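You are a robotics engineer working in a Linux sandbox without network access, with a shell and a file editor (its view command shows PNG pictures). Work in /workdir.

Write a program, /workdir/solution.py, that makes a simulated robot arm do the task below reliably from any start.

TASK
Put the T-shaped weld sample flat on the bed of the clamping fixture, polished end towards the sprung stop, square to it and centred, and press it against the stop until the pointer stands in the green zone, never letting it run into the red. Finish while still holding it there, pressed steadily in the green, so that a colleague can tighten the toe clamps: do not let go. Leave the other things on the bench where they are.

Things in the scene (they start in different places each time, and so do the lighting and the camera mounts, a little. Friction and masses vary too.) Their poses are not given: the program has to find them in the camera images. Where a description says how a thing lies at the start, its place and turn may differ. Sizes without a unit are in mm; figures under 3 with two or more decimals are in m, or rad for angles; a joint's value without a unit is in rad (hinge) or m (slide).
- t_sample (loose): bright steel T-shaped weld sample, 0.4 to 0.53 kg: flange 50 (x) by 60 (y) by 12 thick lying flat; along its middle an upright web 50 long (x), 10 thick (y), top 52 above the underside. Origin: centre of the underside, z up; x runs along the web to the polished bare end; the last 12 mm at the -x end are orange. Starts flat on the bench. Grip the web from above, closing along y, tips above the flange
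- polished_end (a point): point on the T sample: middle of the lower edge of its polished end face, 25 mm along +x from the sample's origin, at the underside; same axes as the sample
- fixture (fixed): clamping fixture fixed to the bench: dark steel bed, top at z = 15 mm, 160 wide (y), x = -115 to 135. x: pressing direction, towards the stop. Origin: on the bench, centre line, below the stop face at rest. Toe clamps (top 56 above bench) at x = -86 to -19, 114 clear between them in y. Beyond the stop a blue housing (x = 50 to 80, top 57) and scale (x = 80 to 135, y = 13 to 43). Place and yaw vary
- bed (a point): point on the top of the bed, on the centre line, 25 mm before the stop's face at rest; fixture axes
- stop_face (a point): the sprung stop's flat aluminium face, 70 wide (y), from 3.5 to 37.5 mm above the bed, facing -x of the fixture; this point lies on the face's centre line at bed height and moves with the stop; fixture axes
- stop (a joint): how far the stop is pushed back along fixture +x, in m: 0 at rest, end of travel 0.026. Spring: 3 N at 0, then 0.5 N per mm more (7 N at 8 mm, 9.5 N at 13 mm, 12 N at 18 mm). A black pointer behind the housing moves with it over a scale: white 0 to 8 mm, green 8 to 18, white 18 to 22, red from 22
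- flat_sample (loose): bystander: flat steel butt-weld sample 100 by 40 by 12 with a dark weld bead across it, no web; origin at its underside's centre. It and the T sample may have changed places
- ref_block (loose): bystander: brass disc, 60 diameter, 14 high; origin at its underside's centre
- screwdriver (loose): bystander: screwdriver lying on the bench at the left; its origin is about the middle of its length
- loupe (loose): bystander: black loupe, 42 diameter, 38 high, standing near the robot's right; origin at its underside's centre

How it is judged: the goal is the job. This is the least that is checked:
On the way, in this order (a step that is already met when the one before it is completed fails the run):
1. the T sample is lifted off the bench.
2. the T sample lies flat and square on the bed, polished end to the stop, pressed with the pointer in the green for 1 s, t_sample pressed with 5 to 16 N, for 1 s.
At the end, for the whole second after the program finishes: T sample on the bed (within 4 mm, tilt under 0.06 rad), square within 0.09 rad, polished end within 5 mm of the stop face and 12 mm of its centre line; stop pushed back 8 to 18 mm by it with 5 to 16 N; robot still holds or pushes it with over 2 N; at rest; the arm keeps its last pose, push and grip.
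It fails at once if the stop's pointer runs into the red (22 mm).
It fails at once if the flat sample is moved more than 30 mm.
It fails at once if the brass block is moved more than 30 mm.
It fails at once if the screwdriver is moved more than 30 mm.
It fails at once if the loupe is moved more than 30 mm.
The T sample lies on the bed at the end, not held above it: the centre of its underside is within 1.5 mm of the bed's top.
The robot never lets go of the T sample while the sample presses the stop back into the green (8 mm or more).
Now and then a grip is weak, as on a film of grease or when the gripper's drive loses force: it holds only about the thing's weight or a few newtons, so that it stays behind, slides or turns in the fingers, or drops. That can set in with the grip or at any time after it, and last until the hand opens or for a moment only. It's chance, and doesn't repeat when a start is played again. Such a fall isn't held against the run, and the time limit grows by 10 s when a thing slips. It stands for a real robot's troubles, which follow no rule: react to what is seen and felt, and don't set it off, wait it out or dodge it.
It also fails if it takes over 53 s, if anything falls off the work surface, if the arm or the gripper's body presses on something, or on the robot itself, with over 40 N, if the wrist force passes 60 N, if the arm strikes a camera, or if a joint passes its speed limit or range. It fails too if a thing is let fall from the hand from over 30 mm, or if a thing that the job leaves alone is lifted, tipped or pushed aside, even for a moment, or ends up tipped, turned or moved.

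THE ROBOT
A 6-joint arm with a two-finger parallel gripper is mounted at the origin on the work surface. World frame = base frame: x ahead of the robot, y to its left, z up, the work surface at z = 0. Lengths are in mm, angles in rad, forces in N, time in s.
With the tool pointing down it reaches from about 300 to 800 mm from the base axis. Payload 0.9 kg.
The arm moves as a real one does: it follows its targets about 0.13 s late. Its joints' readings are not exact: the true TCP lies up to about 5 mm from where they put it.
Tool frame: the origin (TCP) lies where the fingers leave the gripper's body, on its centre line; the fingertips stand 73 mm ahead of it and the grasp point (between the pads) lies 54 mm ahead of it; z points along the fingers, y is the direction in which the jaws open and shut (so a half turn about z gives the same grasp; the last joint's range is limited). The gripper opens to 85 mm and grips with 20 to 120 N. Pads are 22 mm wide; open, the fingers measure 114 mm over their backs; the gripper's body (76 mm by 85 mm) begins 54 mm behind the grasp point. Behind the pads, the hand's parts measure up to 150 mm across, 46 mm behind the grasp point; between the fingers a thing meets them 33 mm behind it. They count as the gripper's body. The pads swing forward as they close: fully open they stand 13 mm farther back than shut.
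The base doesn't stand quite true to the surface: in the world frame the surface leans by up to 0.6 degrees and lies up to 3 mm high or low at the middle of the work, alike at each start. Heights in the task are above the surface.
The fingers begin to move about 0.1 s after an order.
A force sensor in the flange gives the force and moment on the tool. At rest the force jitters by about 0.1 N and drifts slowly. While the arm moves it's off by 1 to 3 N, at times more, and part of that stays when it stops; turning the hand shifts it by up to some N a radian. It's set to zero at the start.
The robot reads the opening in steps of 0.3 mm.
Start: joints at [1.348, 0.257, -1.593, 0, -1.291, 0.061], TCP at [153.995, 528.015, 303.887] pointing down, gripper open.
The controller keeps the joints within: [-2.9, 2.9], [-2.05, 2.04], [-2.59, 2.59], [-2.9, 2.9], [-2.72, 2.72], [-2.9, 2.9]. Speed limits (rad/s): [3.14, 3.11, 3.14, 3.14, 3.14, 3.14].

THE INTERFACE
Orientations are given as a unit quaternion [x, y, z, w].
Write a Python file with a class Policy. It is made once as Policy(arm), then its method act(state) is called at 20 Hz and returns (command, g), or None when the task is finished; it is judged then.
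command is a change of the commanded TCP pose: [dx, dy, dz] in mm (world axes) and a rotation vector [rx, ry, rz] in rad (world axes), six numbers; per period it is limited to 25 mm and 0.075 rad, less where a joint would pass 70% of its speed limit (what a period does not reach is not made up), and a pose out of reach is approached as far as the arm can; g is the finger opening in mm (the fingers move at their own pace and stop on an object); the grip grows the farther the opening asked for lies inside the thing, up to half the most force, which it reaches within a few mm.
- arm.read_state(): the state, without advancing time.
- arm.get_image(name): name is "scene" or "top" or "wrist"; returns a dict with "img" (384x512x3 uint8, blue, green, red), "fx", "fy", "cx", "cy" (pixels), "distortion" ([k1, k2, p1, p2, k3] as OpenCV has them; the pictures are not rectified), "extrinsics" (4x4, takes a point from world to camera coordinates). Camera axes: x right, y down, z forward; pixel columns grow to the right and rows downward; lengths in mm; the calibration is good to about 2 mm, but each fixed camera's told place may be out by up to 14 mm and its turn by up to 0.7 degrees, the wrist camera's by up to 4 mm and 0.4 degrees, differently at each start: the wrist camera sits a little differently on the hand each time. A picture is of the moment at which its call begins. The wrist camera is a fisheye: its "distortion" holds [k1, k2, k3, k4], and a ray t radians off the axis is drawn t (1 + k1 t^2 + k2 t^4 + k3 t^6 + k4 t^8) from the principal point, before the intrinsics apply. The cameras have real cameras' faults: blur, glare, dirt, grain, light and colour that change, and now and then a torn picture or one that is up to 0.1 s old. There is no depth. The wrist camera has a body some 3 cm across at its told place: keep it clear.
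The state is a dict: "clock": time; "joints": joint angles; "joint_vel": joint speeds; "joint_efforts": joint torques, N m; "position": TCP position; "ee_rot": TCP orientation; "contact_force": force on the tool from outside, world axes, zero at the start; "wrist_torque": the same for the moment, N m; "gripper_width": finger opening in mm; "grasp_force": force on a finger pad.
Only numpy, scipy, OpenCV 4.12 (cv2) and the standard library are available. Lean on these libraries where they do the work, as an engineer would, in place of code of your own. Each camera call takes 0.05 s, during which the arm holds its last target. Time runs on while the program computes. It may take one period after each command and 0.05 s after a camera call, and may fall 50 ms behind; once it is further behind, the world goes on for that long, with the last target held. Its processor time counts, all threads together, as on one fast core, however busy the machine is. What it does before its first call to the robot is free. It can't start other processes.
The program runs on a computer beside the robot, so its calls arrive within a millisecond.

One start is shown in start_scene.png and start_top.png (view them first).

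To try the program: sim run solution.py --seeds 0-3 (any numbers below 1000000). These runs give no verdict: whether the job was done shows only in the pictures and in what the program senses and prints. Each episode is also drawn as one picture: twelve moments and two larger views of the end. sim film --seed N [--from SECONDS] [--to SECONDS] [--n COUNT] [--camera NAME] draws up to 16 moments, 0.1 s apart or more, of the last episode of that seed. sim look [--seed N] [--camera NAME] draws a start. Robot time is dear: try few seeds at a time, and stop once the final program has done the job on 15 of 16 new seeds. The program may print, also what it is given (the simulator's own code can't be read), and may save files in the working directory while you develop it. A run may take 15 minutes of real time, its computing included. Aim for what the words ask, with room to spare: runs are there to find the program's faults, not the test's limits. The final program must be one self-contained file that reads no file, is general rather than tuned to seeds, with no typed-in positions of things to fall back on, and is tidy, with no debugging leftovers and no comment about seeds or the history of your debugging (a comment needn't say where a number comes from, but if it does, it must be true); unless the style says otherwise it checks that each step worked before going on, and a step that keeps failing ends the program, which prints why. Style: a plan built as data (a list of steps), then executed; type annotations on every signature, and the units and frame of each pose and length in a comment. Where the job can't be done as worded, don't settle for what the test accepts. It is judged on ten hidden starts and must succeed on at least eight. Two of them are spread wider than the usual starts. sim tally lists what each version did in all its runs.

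View /workdir/start_scene.png

View /workdir/start_top.png

```bash
cd /workdir; ls -la; sim --help; sim run --help; sim look --help; sim film --help; nproc; python3 -c "import cv2,scipy,numpy,sys;print(cv2.__version__,scipy.__version__,numpy.__version__,sys.version)"
```

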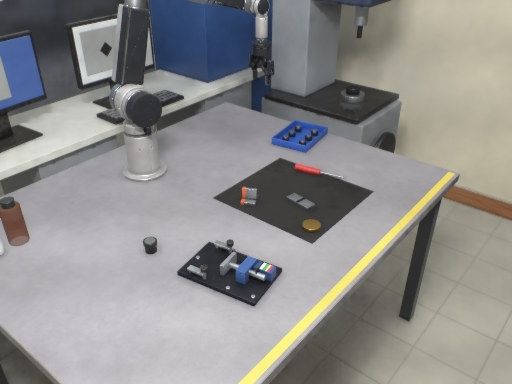

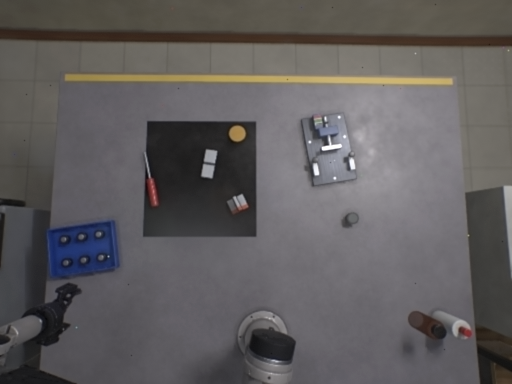

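```text
total 384
drwxr-xr-x  3 agent agent   4096 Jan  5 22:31 .
drwxr-xr-x 23 root  root    4096 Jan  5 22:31 ..
drwxr-xr-x  2 agent agent   4096 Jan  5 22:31 pics
-rw-r--r--  1 agent agent 196703 Jan  1  1970 start_scene.png
-rw-r--r--  1 agent agent 179555 Jan  1  1970 start_top.png
usage: sim [-h] {run,look,film,tally} ...

positional arguments:
  {run,look,film,tally}

options:
  -h, --help            show this help message and exit
usage: sim run [-h] [--seeds SEEDS] [--film] program

positional arguments:
  program

options:
  -h, --help     show this help message and exit
  --seeds SEEDS
  --film
usage: sim look [-h] [--seed SEED] [--camera CAMERA]

options:
  -h, --help       show this help message and exit
  --seed SEED
  --camera CAMERA
usage: sim film [-h] [--seed SEED] [--from START] [--to STOP] [--n N]
                [--camera CAMERA]

options:
  -h, --help       show this help message and exit
  --seed SEED
  --from START
  --to STOP
  --n N
  --camera CAMERA
4
4.12.0 1.16.1 2.3.5 3.13.15 (main, Aug  5 2026, 12:25:43) [GCC 15.3.0]
```

```bash
cd /workdir; for s in 0 1 2 3 4 5 6 7; do sim look --seed $s --camera top; done; sim look --seed 0 --camera wrist; ls pics; sim tally
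```

```text
picture: /workdir/pics/look_1.png
picture: /workdir/pics/look_2.png
picture: /workdir/pics/look_3.png
picture: /workdir/pics/look_4.png
picture: /workdir/pics/look_5.png
picture: /workdir/pics/look_6.png
picture: /workdir/pics/look_7.png
picture: /workdir/pics/look_8.png
picture: /workdir/pics/look_9.png
look_1.png
look_2.png
look_3.png
look_4.png
look_5.png
look_6.png
look_7.png
look_8.png
look_9.png
no runs yet
```

```bash
cd /workdir; mkdir -p dev; python3 -c "
import cv2,numpy as np
im=[cv2.imread(f'pics/look_{i}.png') for i in range(1,10)]
print(im[0].shape)
cv2.imwrite('dev/m.png',np.vstack([np.hstack(im[i:i+3]) for i in (0,3,6)]))"
```

View /workdir/dev/m.png

```text
(384, 512, 3)
```

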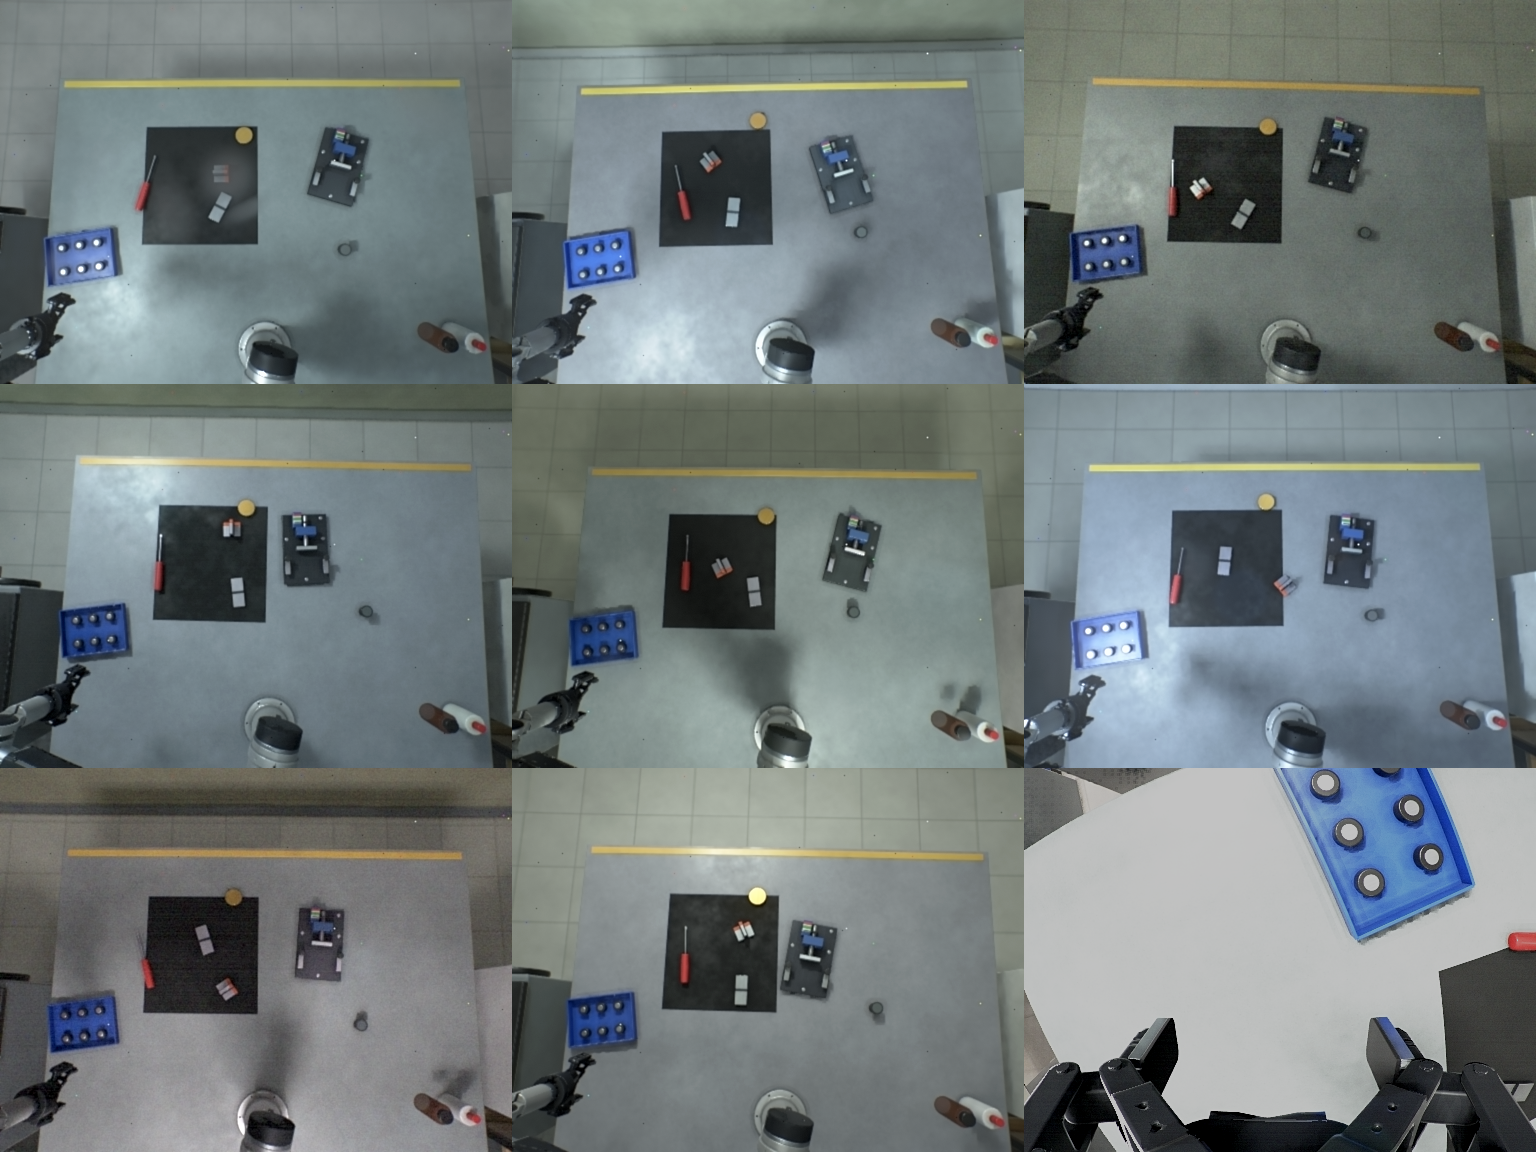

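```bash
cd /workdir; cat > dev/probe.py <<'E'
import numpy as np, pickle, os, time
from scipy.spatial.transform import Rotation as R
np.set_printoptions(precision=3,suppress=True)
class Policy:
    def __init__(s,arm): s.arm=arm
    def act(s,st):
        print(st)
        d={n:s.arm.get_image(n) for n in ('top','scene','wrist')}
        for n,c in d.items():
            print(n,{k:v for k,v in c.items() if k not in('img','extrinsics')}); print(np.linalg.inv(c['extrinsics']))
        T=np.eye(4);T[:3,:3]=R.from_quat(st['ee_rot']).as_matrix();T[:3,3]=st['position']
        print(T);print(np.linalg.inv(T)@np.linalg.inv(d['wrist']['extrinsics']))
        print(os.getcwd())
        pickle.dump((st,d),open('probe0.pkl','wb'))
        return None
E
sim run dev/probe.py --seeds 0; ls . dev pics
```

```text
seed 0: ran (1.45 s)
  peaks (forces smoothed over 0.04 s; joint_speed as a share of its limit): {'wrist_N': 0.07, 'joint_speed': 0.0}
  printed:
    {'clock': 0.0, 'joints': array([ 1.348,  0.258, -1.594,  0.   , -1.291,  0.061]), 'joint_vel': array([ 0.001, -0.   , -0.001, -0.001, -0.002,  0.   ]), 'joint_efforts': array([  0.152, -20.395,  16.8  ,  -0.568,   0.016,   0.002]), 'position': array([153.936, 527.803, 303.353]), 'ee_rot': array([ 0.8,  0.6, -0. ,  0. ]), 'contact_force': array([0., 0., 0.]), 'wrist_torque': array([-0., -0.,  0.]), 'grasp_force': 0.0, 'gripper_width': 85.37400000000001}
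    top {'fx': 338.62399999999997, 'fy': 338.62399999999997, 'cx': 255.5, 'cy': 191.5, 'distortion': array([-0.05,  0.06,  0.  ,  0.  ,  0.  ])}
    [[  -0.013   -0.99     0.138  366.994]
     [  -1.       0.012   -0.01    40.203]
     [   0.009   -0.138   -0.99  1175.219]
     [   0.       0.       0.       1.   ]]
    scene {'fx': 486.56000000000006, 'fy': 486.56000000000006, 'cx': 249.1, 'cy': 198.3, 'distortion': array([0.015, 0.   , 0.   , 0.   , 0.   ])}
    [[    0.775     0.349    -0.527  1367.954]
     [    0.632    -0.424     0.648 -1011.914]
     [    0.003    -0.835    -0.55    949.881]
     [    0.        0.        0.        1.   ]]
    wrist {'fx': 335.44000000000005, 'fy': 335.20000000000005, 'cx': 255.5, 'cy': 191.5, 'distortion': array([-0.012,  0.   ,  0.   ,  0.   ])}
    [[  0.96   -0.269  -0.077 178.244]
     [ -0.279  -0.923  -0.265 593.433]
     [  0.001   0.276  -0.961 372.917]
     [  0.      0.      0.      1.   ]]
    [[  0.28    0.96   -0.    153.936]
     [  0.96   -0.28   -0.001 527.803]
     [ -0.001  -0.     -1.    303.353]
     [  0.      0.      0.      1.   ]]
    [[  0.001  -0.961  -0.275  69.735]
     [  1.      0.      0.001   4.958]
     [ -0.001  -0.275   0.961 -69.641]
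     [  0.      0.      0.      1.   ]]
    /workdir
1 run
.:
dev
pics
probe0.pkl
start_scene.png
start_top.png

dev:
m.png
probe.py

pics:
look_1.png
look_2.png
look_3.png
look_4.png
look_5.png
look_6.png
look_7.png
look_8.png
look_9.png
```

```bash
cd /workdir; mv probe0.pkl dev/; cat > dev/hover.py <<'E'
import numpy as np, pickle, cv2
from scipy.spatial.transform import Rotation as R
np.set_printoptions(precision=2,suppress=True)
def down(y): return R.from_euler('z',y)*R.from_euler('x',np.pi)
class Policy:
    def __init__(s,arm): s.arm=arm; s.gen=None; s.log=[]; s.shots=[]; s.g=85
    def act(s,st):
        s.st=st
        if s.gen is None:
            s.p=st['position'].copy(); s.r=R.from_quat(st['ee_rot']); s.gen=s.run()
        s.log.append((st,s.p.copy(),s.r.as_quat()))
        return next(s.gen,None)
    def move(s,p,y,T):
        p0,r0=s.p.copy(),s.r; rv=(down(y)*r0.inv()).as_rotvec(); n=int(T*20)
        for i in range(1,n+1):
            u=i/n;u=u*u*(3-2*u); q=p0+(np.array(p)-p0)*u; r=R.from_rotvec(rv*u)*r0
            c=np.r_[q-s.p,(r*s.r.inv()).as_rotvec()]; s.p=q;s.r=r
            yield c,s.g
        for i in range(8): yield np.zeros(6),s.g
        print(s.st['clock'],s.st['position']-s.p,s.st['contact_force'],s.st['joints'])
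        s.shots.append((s.st,s.arm.get_image('wrist')))
    def run(s):
        c=s.arm.get_image('top')
        def bp(u,v,z):
            n=cv2.undistortPoints(np.array([[[u,v]]],float),np.array([[c['fx'],0,c['cx']],[0,c['fy'],c['cy']],[0,0,1]]),c['distortion'])[0,0]
            T=np.linalg.inv(c['extrinsics']);d=T[:3,:3]@[*n,1];return T[:3,3]+d*(z-T[2,3])/d[2]
        t=bp(221,173,25); f=bp(338,166,30); print(t,f)
        yield from s.move([t[0],t[1],230],0,2)
        yield from s.move([f[0]-20,f[1],230],-.25,2)
        yield from s.move([f[0]-20,f[1],160],-.25,.8)
        yield from s.move([t[0],t[1],160],0,2)
        yield from s.move([t[0],t[1],160],1.4,1.6)
        pickle.dump((s.log,s.shots),open('dev/hover0.pkl','wb'))
E
sim run dev/hover.py --seeds 0; python3 -c "
import pickle,cv2,numpy as np
l,s=pickle.load(open('dev/hover0.pkl','rb'))
im=[c['img'] for _,c in s]
cv2.imwrite('dev/m.png',cv2.resize(np.vstack([np.hstack([im[0],im[3]]),np.hstack([im[4],im[1]])]),None,fx=1.7,fy=1.7))
cv2.imwrite('dev/n.png',cv2.resize(im[2],None,fx=3,fy=3,interpolation=cv2.INTER_CUBIC))"
```

View /workdir/dev/m.png

View /workdir/dev/n.png

```text
seed 0: ran (12.0 s)
  peaks (forces smoothed over 0.04 s; joint_speed as a share of its limit): {'wrist_N': 0.87, 'joint_speed': 0.4}
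  printed:
    [592.71 146.62  25.  ] [ 611.97 -259.01   30.  ]
    2.45 [-0.17  0.55  1.08] [ 3.8  -4.28 -0.67] [ 0.3   0.45 -1.5   0.   -1.19  0.3 ]
    4.9 [0.1  0.49 0.85] [ 4.14 -6.02 -0.47] [-0.36  0.54 -1.38  0.   -1.22 -0.11]
    6.15 [0.17 0.09 0.62] [ 4.84 -6.28 -0.25] [-0.36  0.61 -1.44  0.   -1.09 -0.11]
    8.6 [ 0.03 -0.01  0.61] [ 4.26 -5.58  0.37] [ 0.3   0.53 -1.56  0.   -1.05  0.3 ]
    10.65 [ 0.17 -0.06  0.47] [-0.87  0.35  0.02] [ 0.3   0.53 -1.56 -0.   -1.05 -1.1 ]
seed 0 drawn, picture: /workdir/pics/film_2_0.png
1 run
```

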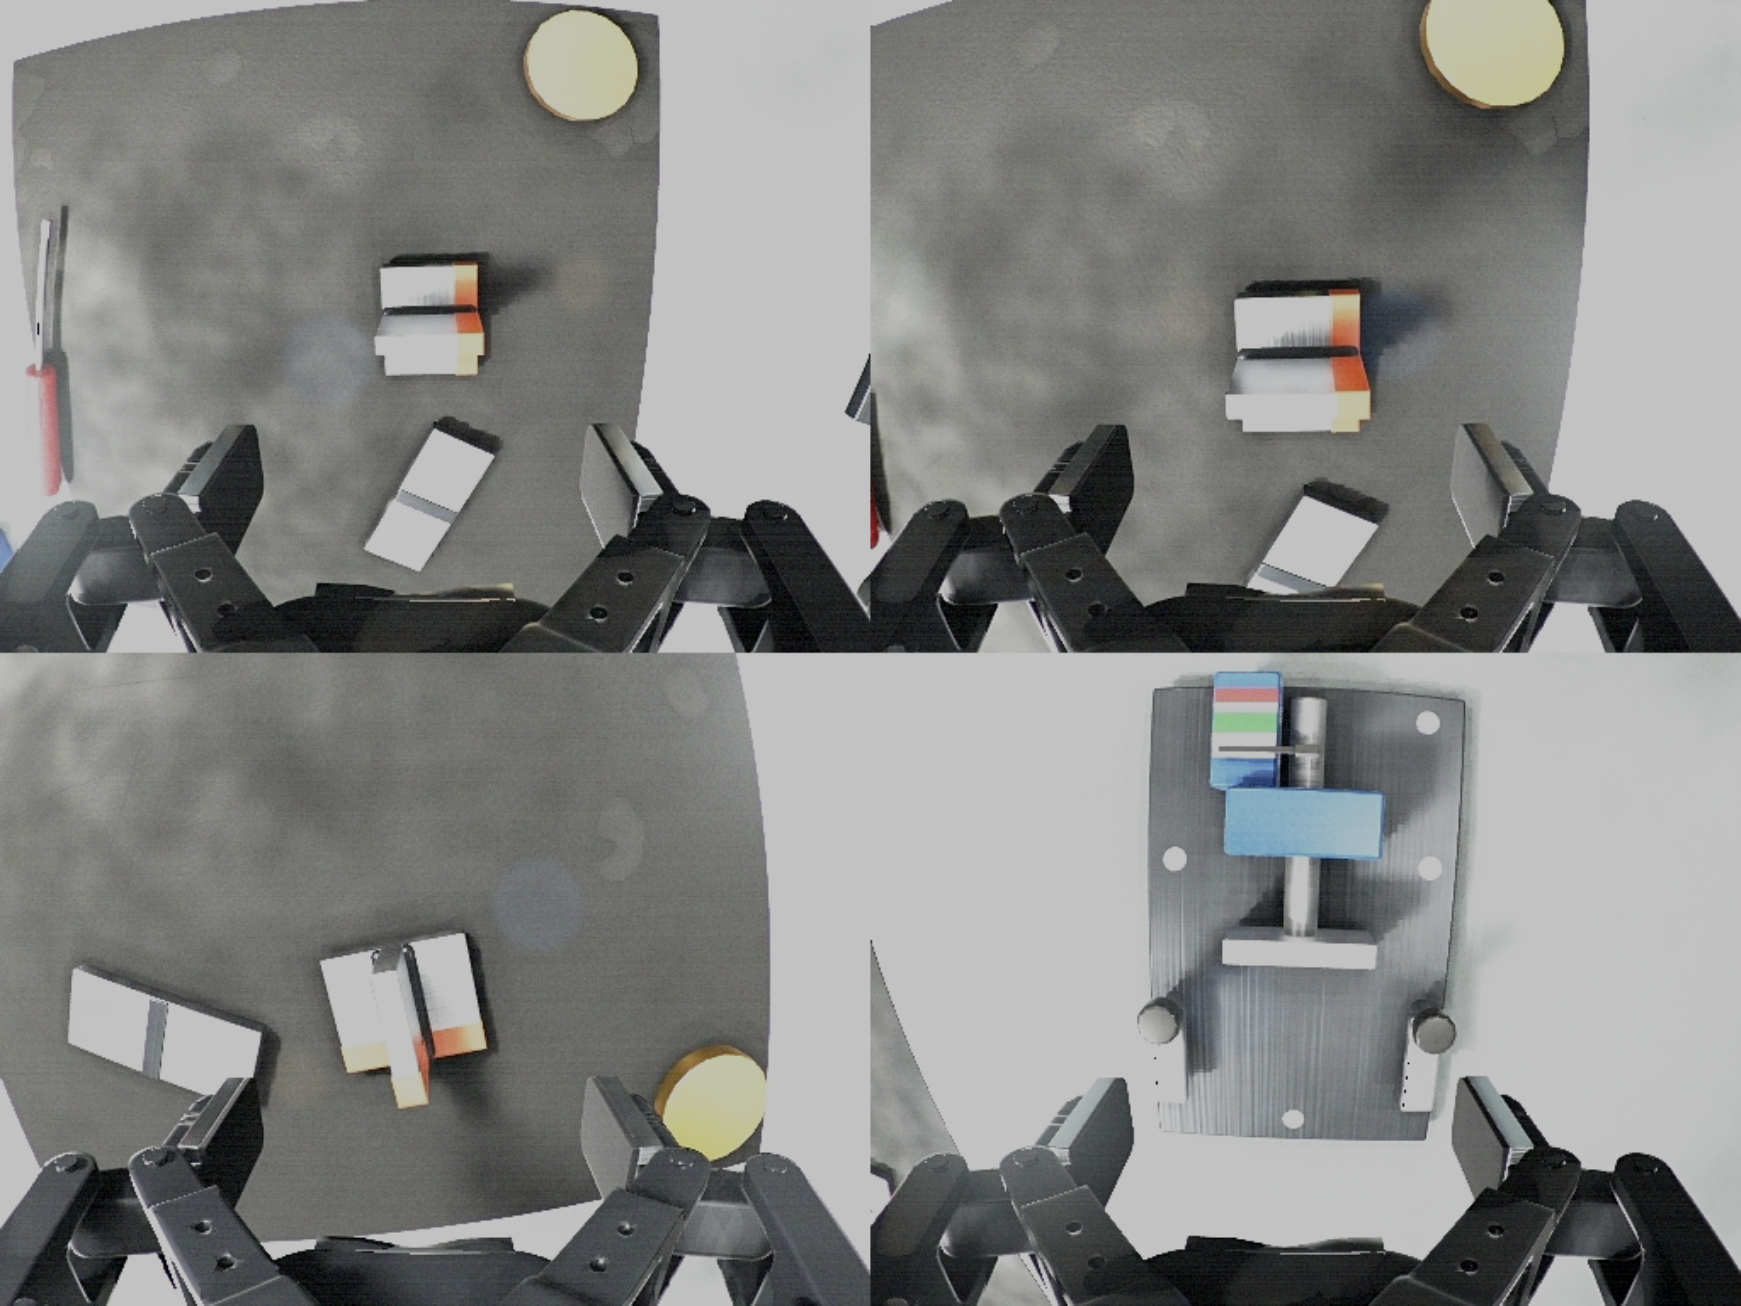

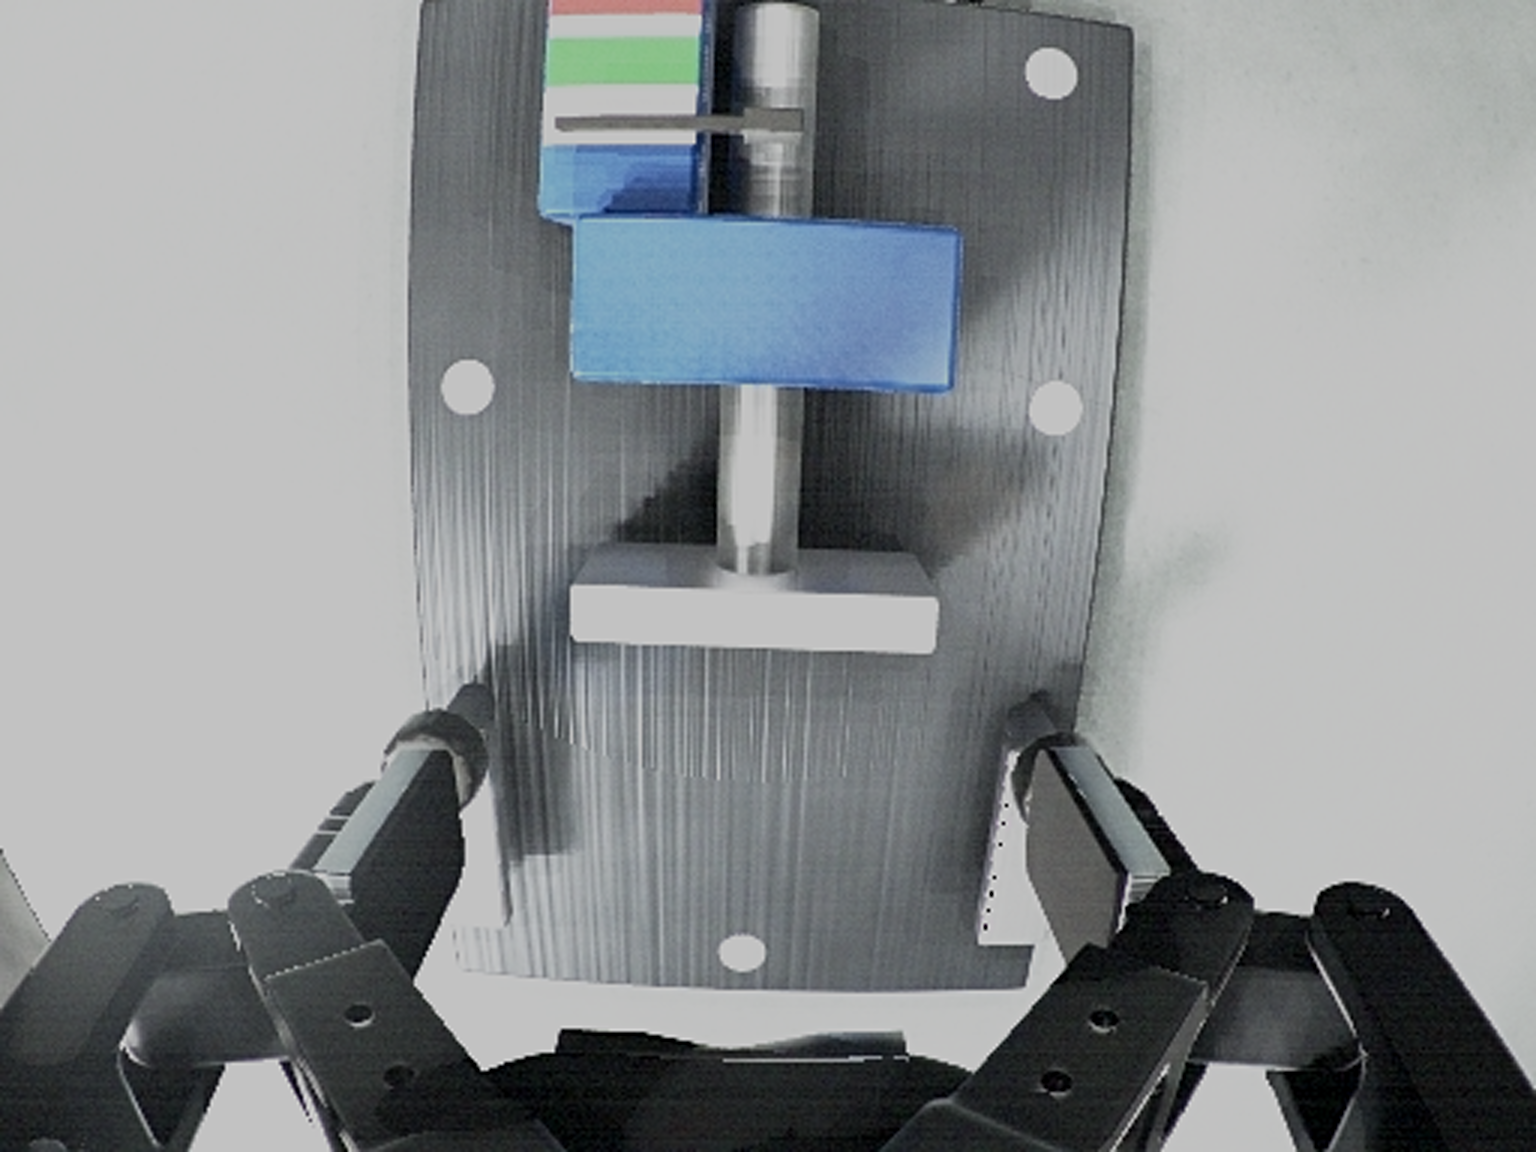

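```bash
cd /workdir; cat > dev/meas.py <<'E'
import pickle,cv2,numpy as np
np.set_printoptions(precision=1,suppress=True)
l,s=pickle.load(open('dev/hover0.pkl','rb'))
def ray(c,u,v):
    n=cv2.fisheye.undistortPoints(np.array([[[u,v]]],float),np.array([[c['fx'],0,c['cx']],[0,c['fy'],c['cy']],[0,0,1]]),c['distortion'])[0,0]
    T=np.linalg.inv(c['extrinsics']);return T[:3,3],T[:3,:3]@[*n,1]
def bp(c,u,v,z):
    o,d=ray(c,u,v);return o+d*(z-o[2])/d[2]
c=s[1][1]
f=lambda u,v:((u+.5)/1.7-.5-512,(v+.5)/1.7-.5-384)
P=np.array([bp(c,*f(*p),15) for p in [(1154,688),(1465,701),(1426,1140),(1161,1131)]]);print(P,np.linalg.norm(P-np.roll(P,1,0),axis=1))
ax=(P[0]+P[1]-P[2]-P[3]);ax/=np.linalg.norm(ax);ay=np.cross([0,0,1],ax);o=P.mean(0)-10*ax;o[2]=0;print(o,np.arctan2(ax[1],ax[0]))
M=np.array([ax,ay,[0,0,1]])
for n,p,z in [('h',(1227,790),57),('h',(1384,793),57),('h',(1381,858),57),('h',(1225,854),57),('st',(1223,963),52.5),('st',(1376,968),52.5),('st',(1376,945),52.5),('b',(1174,858),15),('b',(1430,868),15),('b',(1427,722),15),('b',(1293,1119),15),('sc',(1215,672),40),('sc',(1279,673),40),('sc',(1211,786),40),('g',(1245,713),40),('g',(1245,732),40),('r',(1245,702),40),('r',(1245,688),40),('w',(1245,758),40),('k',(1158,1023),56),('k',(1435,1032),56)]: print(n,M@(bp(c,*f(*p),z)-o))
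c=s[2][1];f=lambda u,v:((u+.5)/3-.5,(v+.5)/3-.5)
for n,p,z in [('h',(574,214),57),('h',(963,227),57),('h',(954,393),57),('h',(572,380),57),('st',(571,641),52.5),('st',(936,653),52.5),('st',(938,597),52.5),('b',(467,387),15),('b',(1055,407),15),('b',(1051,73),15),('b',(742,953),15),('sc',(540,214),40),('g',(625,38),40),('g',(625,85),40)]: print(n,M@(bp(c,*f(*p),z)-o))
cv2.imwrite('dev/n.png',np.hstack([cv2.resize(s[k][1]['img'][150:280,175:305],None,fx=6,fy=6,interpolation=cv2.INTER_CUBIC) for k in (3,4)]))
for st,p,q in l[::4]: print(round(st['clock'],2),st['position']-p,st['contact_force'],st['wrist_torque']*1000)
E
python3 dev/meas.py
mkdir -p dev/looks; for s in $(seq 0 39); do f=$(sim look --seed $s --camera top | sed 's/picture: //'); cp $f dev/looks/top_$s.png; done
for s in $(seq 1 12); do f=$(sim look --seed $s --camera wrist | sed 's/picture: //'); cp $f dev/looks/wrist_$s.png; done
python3 -c "
import cv2,numpy as np
im=[cv2.imread(f'dev/looks/wrist_{i}.png') for i in range(1,13)]
cv2.imwrite('dev/m.png',cv2.resize(np.vstack([np.hstack(im[i:i+4]) for i in (0,4,8)]),None,fx=.75,fy=.75))
im=[cv2.imread(f'dev/looks/top_{i}.png')[90:270,120:410] for i in range(40)]
cv2.imwrite('dev/o.png',np.vstack([np.hstack(im[i:i+5]) for i in range(0,40,5)]))"
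```

View /workdir/dev/m.png

View /workdir/dev/n.png

View /workdir/dev/o.png

```text
[[ 746.9 -224.3   15. ]
 [ 701.7 -375.4   15. ]
 [ 465.2 -305.8   15. ]
 [ 509.5 -154.6   15. ]] [247.4 157.8 246.5 157.5]
[ 596.2 -262.2    0. ] -0.28593060307937257
h [77.4 33.3 57. ]
h [ 78.5 -33.1  57. ]
h [ 50.4 -33.2  57. ]
h [49.7 33.5 57. ]
st [ 0.3 34.5 52.5]
st [  0.5 -34.7  52.5]
st [ 11.1 -34.   52.5]
b [44.8 65.6 15. ]
b [ 44.4 -64.5  15. ]
b [119.4 -59.3  15. ]
b [-100.2    0.6   15. ]
sc [134.6  43.5  40. ]
sc [134.1  14.2  40. ]
sc [80.1 43.1 40. ]
g [114.5  28.8  40. ]
g [105.4  28.4  40. ]
r [119.8  29.   40. ]
r [126.6  29.3  40. ]
w [93.2 27.9 40. ]
k [-28.8  65.2  56. ]
k [-28.4 -64.5  56. ]
h [78.9 33.2 57. ]
h [ 79.1 -33.6  57. ]
h [ 49.9 -33.6  57. ]
h [49.8 32.9 57. ]
st [ 0.1 34.4 52.5]
st [  0.2 -35.   52.5]
st [ 11.3 -34.4  52.5]
b [44.5 64.9 15. ]
b [ 44.6 -64.8  15. ]
b [119.3 -60.2  15. ]
b [-100.     0.1   15. ]
sc [80.4 43.1 40. ]
g [115.1  28.1  40. ]
g [105.6  27.7  40. ]
0.0 [0. 0. 0.] [0. 0. 0.] [-0.  -0.5  0.3]
0.25 [-10.1   9.6   2.1] [-0.8  0.8 -0.2] [42.5 55.3  2. ]
0.45 [-21.5  19.3   3.9] [-0.2  0.7  0.9] [18.6 46.7  4.2]
0.65 [-30.   27.2   6. ] [-0.3  2.3  0.3] [29.6  4.8 -9.8]
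0.85 [-35.8  32.5   7.3] [ 1.9 -1.9  0.3] [ -8.5 -59.6 -19.9]
1.05 [-38.4  35.    9.1] [ 2.3 -0.6  0. ] [-47.6 -81.2 -17.5]
1.25 [-39.6  33.1   9. ] [ 2.4 -2.   0.1] [-85.7 -89.1 -19.8]
1.45 [-36.2  30.    8.3] [ 3.6 -4.7 -0.6] [-111.6 -125.6  -36.2]
1.65 [-29.5  24.    7.1] [ 5.  -2.3  0.7] [-129.4 -166.7  -50.1]
1.85 [-18.9  15.4   5.2] [ 5.7 -5.  -0.8] [-182.  -171.3  -49.4]
2.05 [-5.9  4.1  2.4] [ 6.1 -5.2 -0.3] [-204.3 -193.6  -53.2]
2.25 [-0.5  0.4  0.9] [ 3.9 -4.4 -0.4] [-162.  -140.   -45.7]
2.45 [-0.2  0.5  1.1] [ 3.8 -4.3 -0.7] [-157.7 -125.2  -42.6]
2.7 [0.4 9.7 0.8] [ 4.  -3.9 -1.2] [-133.2 -129.2  -51.9]
2.9 [ 0.2 20.1 -1.3] [ 5.2 -4.9 -0.1] [-125.3 -162.5  -52.7]
3.1 [ 0.3 27.6  0.2] [ 5.5 -3.3  0.4] [-150.1 -154.   -58.4]
3.3 [ 0.4 33.   0.4] [ 4.6 -5.5 -1.2] [-164.3 -139.2  -55.8]
3.5 [ 0.1 35.4  0.5] [ 5.7 -4.3 -1.4] [-159.2 -157.6  -57.4]
3.7 [-0.8 35.1  2. ] [ 4.8 -6.3  0.3] [-189.2 -171.9  -63. ]
3.9 [-0.9 31.7  2. ] [ 4.8 -6.5 -1.7] [-193.6 -144.9  -63.1]
4.1 [-1.1 25.4  2. ] [ 4.9 -7.1 -0.3] [-220.7 -146.5  -71.4]
4.3 [-1.2 16.3  1.8] [ 5.  -6.8 -0.3] [-238.5 -158.4  -65.3]
4.5 [-0.5  4.8  0.7] [ 4.7 -6.8 -0.3] [-249.5 -152.8  -67.4]
4.7 [-0.1  0.6  0.6] [ 3.9 -6.  -0.1] [-204.  -140.8  -60.8]
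4.9 [0.1 0.5 0.8] [ 4.1 -6.  -0.5] [-209.5 -131.6  -60.7]
5.15 [ 0.5  0.3 10. ] [ 2.6 -6.6 -0.4] [-207.  -102.2  -70.6]
5.35 [ 1.   0.2 16.2] [ 4.6 -6.3  1.5] [-213.3 -141.6  -66.6]
5.55 [ 0.2  0.2 13.9] [ 4.5 -5.6  1.4] [-189.  -160.   -62.7]
5.75 [-0.2  0.2  4.9] [ 4.8 -6.7  0.3] [-198.6 -167.5  -63.8]
5.95 [0.  0.1 0.6] [ 5.  -6.5 -0.1] [-214.7 -161.9  -74.2]
6.15 [0.2 0.1 0.6] [ 4.8 -6.3 -0.3] [-201.3 -158.2  -67.9]
6.4 [ -1.1 -10.1  -1.2] [ 4.5 -7.4 -0. ] [-269.2 -162.2  -70. ]
6.6 [ -1.2 -20.7  -2. ] [ 4.  -8.2 -0.5] [-277.9 -162.5  -70.7]
6.8 [ -0.1 -27.4   0.2] [ 3.8 -7.2 -0.8] [-226.9 -136.3  -59.2]
7.0 [  0.1 -32.6   0.4] [ 4.4 -6.5  0.1] [-238.9 -143.6  -67. ]
7.2 [  0.1 -35.1   0.5] [ 4.  -5.9  0.2] [-196.  -169.7  -61.5]
7.4 [  0.1 -34.7   0.6] [ 4.2 -5.6  1.5] [-214.6 -149.3  -60.6]
7.6 [ -0.7 -31.3   0.7] [ 5.1 -5.2 -1.1] [-184.9 -186.8  -63.9]
7.8 [ -1.1 -25.1   2.2] [ 4.9 -4.6  0.2] [-182.6 -144.6  -52.9]
8.0 [ -1.3 -15.9   2.1] [ 3.4 -5.2  0.1] [-148.8 -141.3  -56.6]
8.2 [-0.5 -4.3  1. ] [ 3.9 -4.7  0.2] [-149.2 -147.7  -55.8]
8.4 [-0.2 -0.1  0.5] [ 4.1 -5.7  0.4] [-181.9 -126.   -48. ]
8.6 [ 0.  -0.   0.6] [ 4.3 -5.6  0.4] [-190.3 -143.1  -51.5]
8.85 [ 0.1 -0.1  0.5] [ 4.  -4.9 -0.3] [-175.1 -147.2  -51.6]
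9.05 [ 0.1 -0.1  0.5] [ 3.3 -5.5 -0.3] [-169.5 -129.5  -42.2]
9.25 [ 0.1 -0.1  0.5] [ 4.1 -3.7  0.2] [-118.  -134.5  -37.8]
9.45 [ 0.1 -0.1  0.5] [ 3.4 -2.3  0.6] [ -81.1 -102.8  -24.2]
9.65 [ 0.1 -0.1  0.5] [ 2.8 -2.8  0.3] [-65.7 -61.8  -5.8]
9.85 [ 0.  -0.1  0.5] [ 1.1 -0.4  0.7] [-18.6 -37.8   1.5]
10.05 [ 0.2 -0.1  0.7] [-0.4  1.3 -0.4] [31.9 17.5 -4.4]
10.25 [ 0.2 -0.   0.8] [-1.5 -0.  -0.1] [-7.7 18.1  4.3]
10.45 [ 0.2 -0.1  0.7] [-1.   0.4 -0.3] [11.9 28.4 -6.6]
10.65 [ 0.2 -0.1  0.5] [-0.9  0.4  0. ] [ 7.2 38.7  2.1]
```

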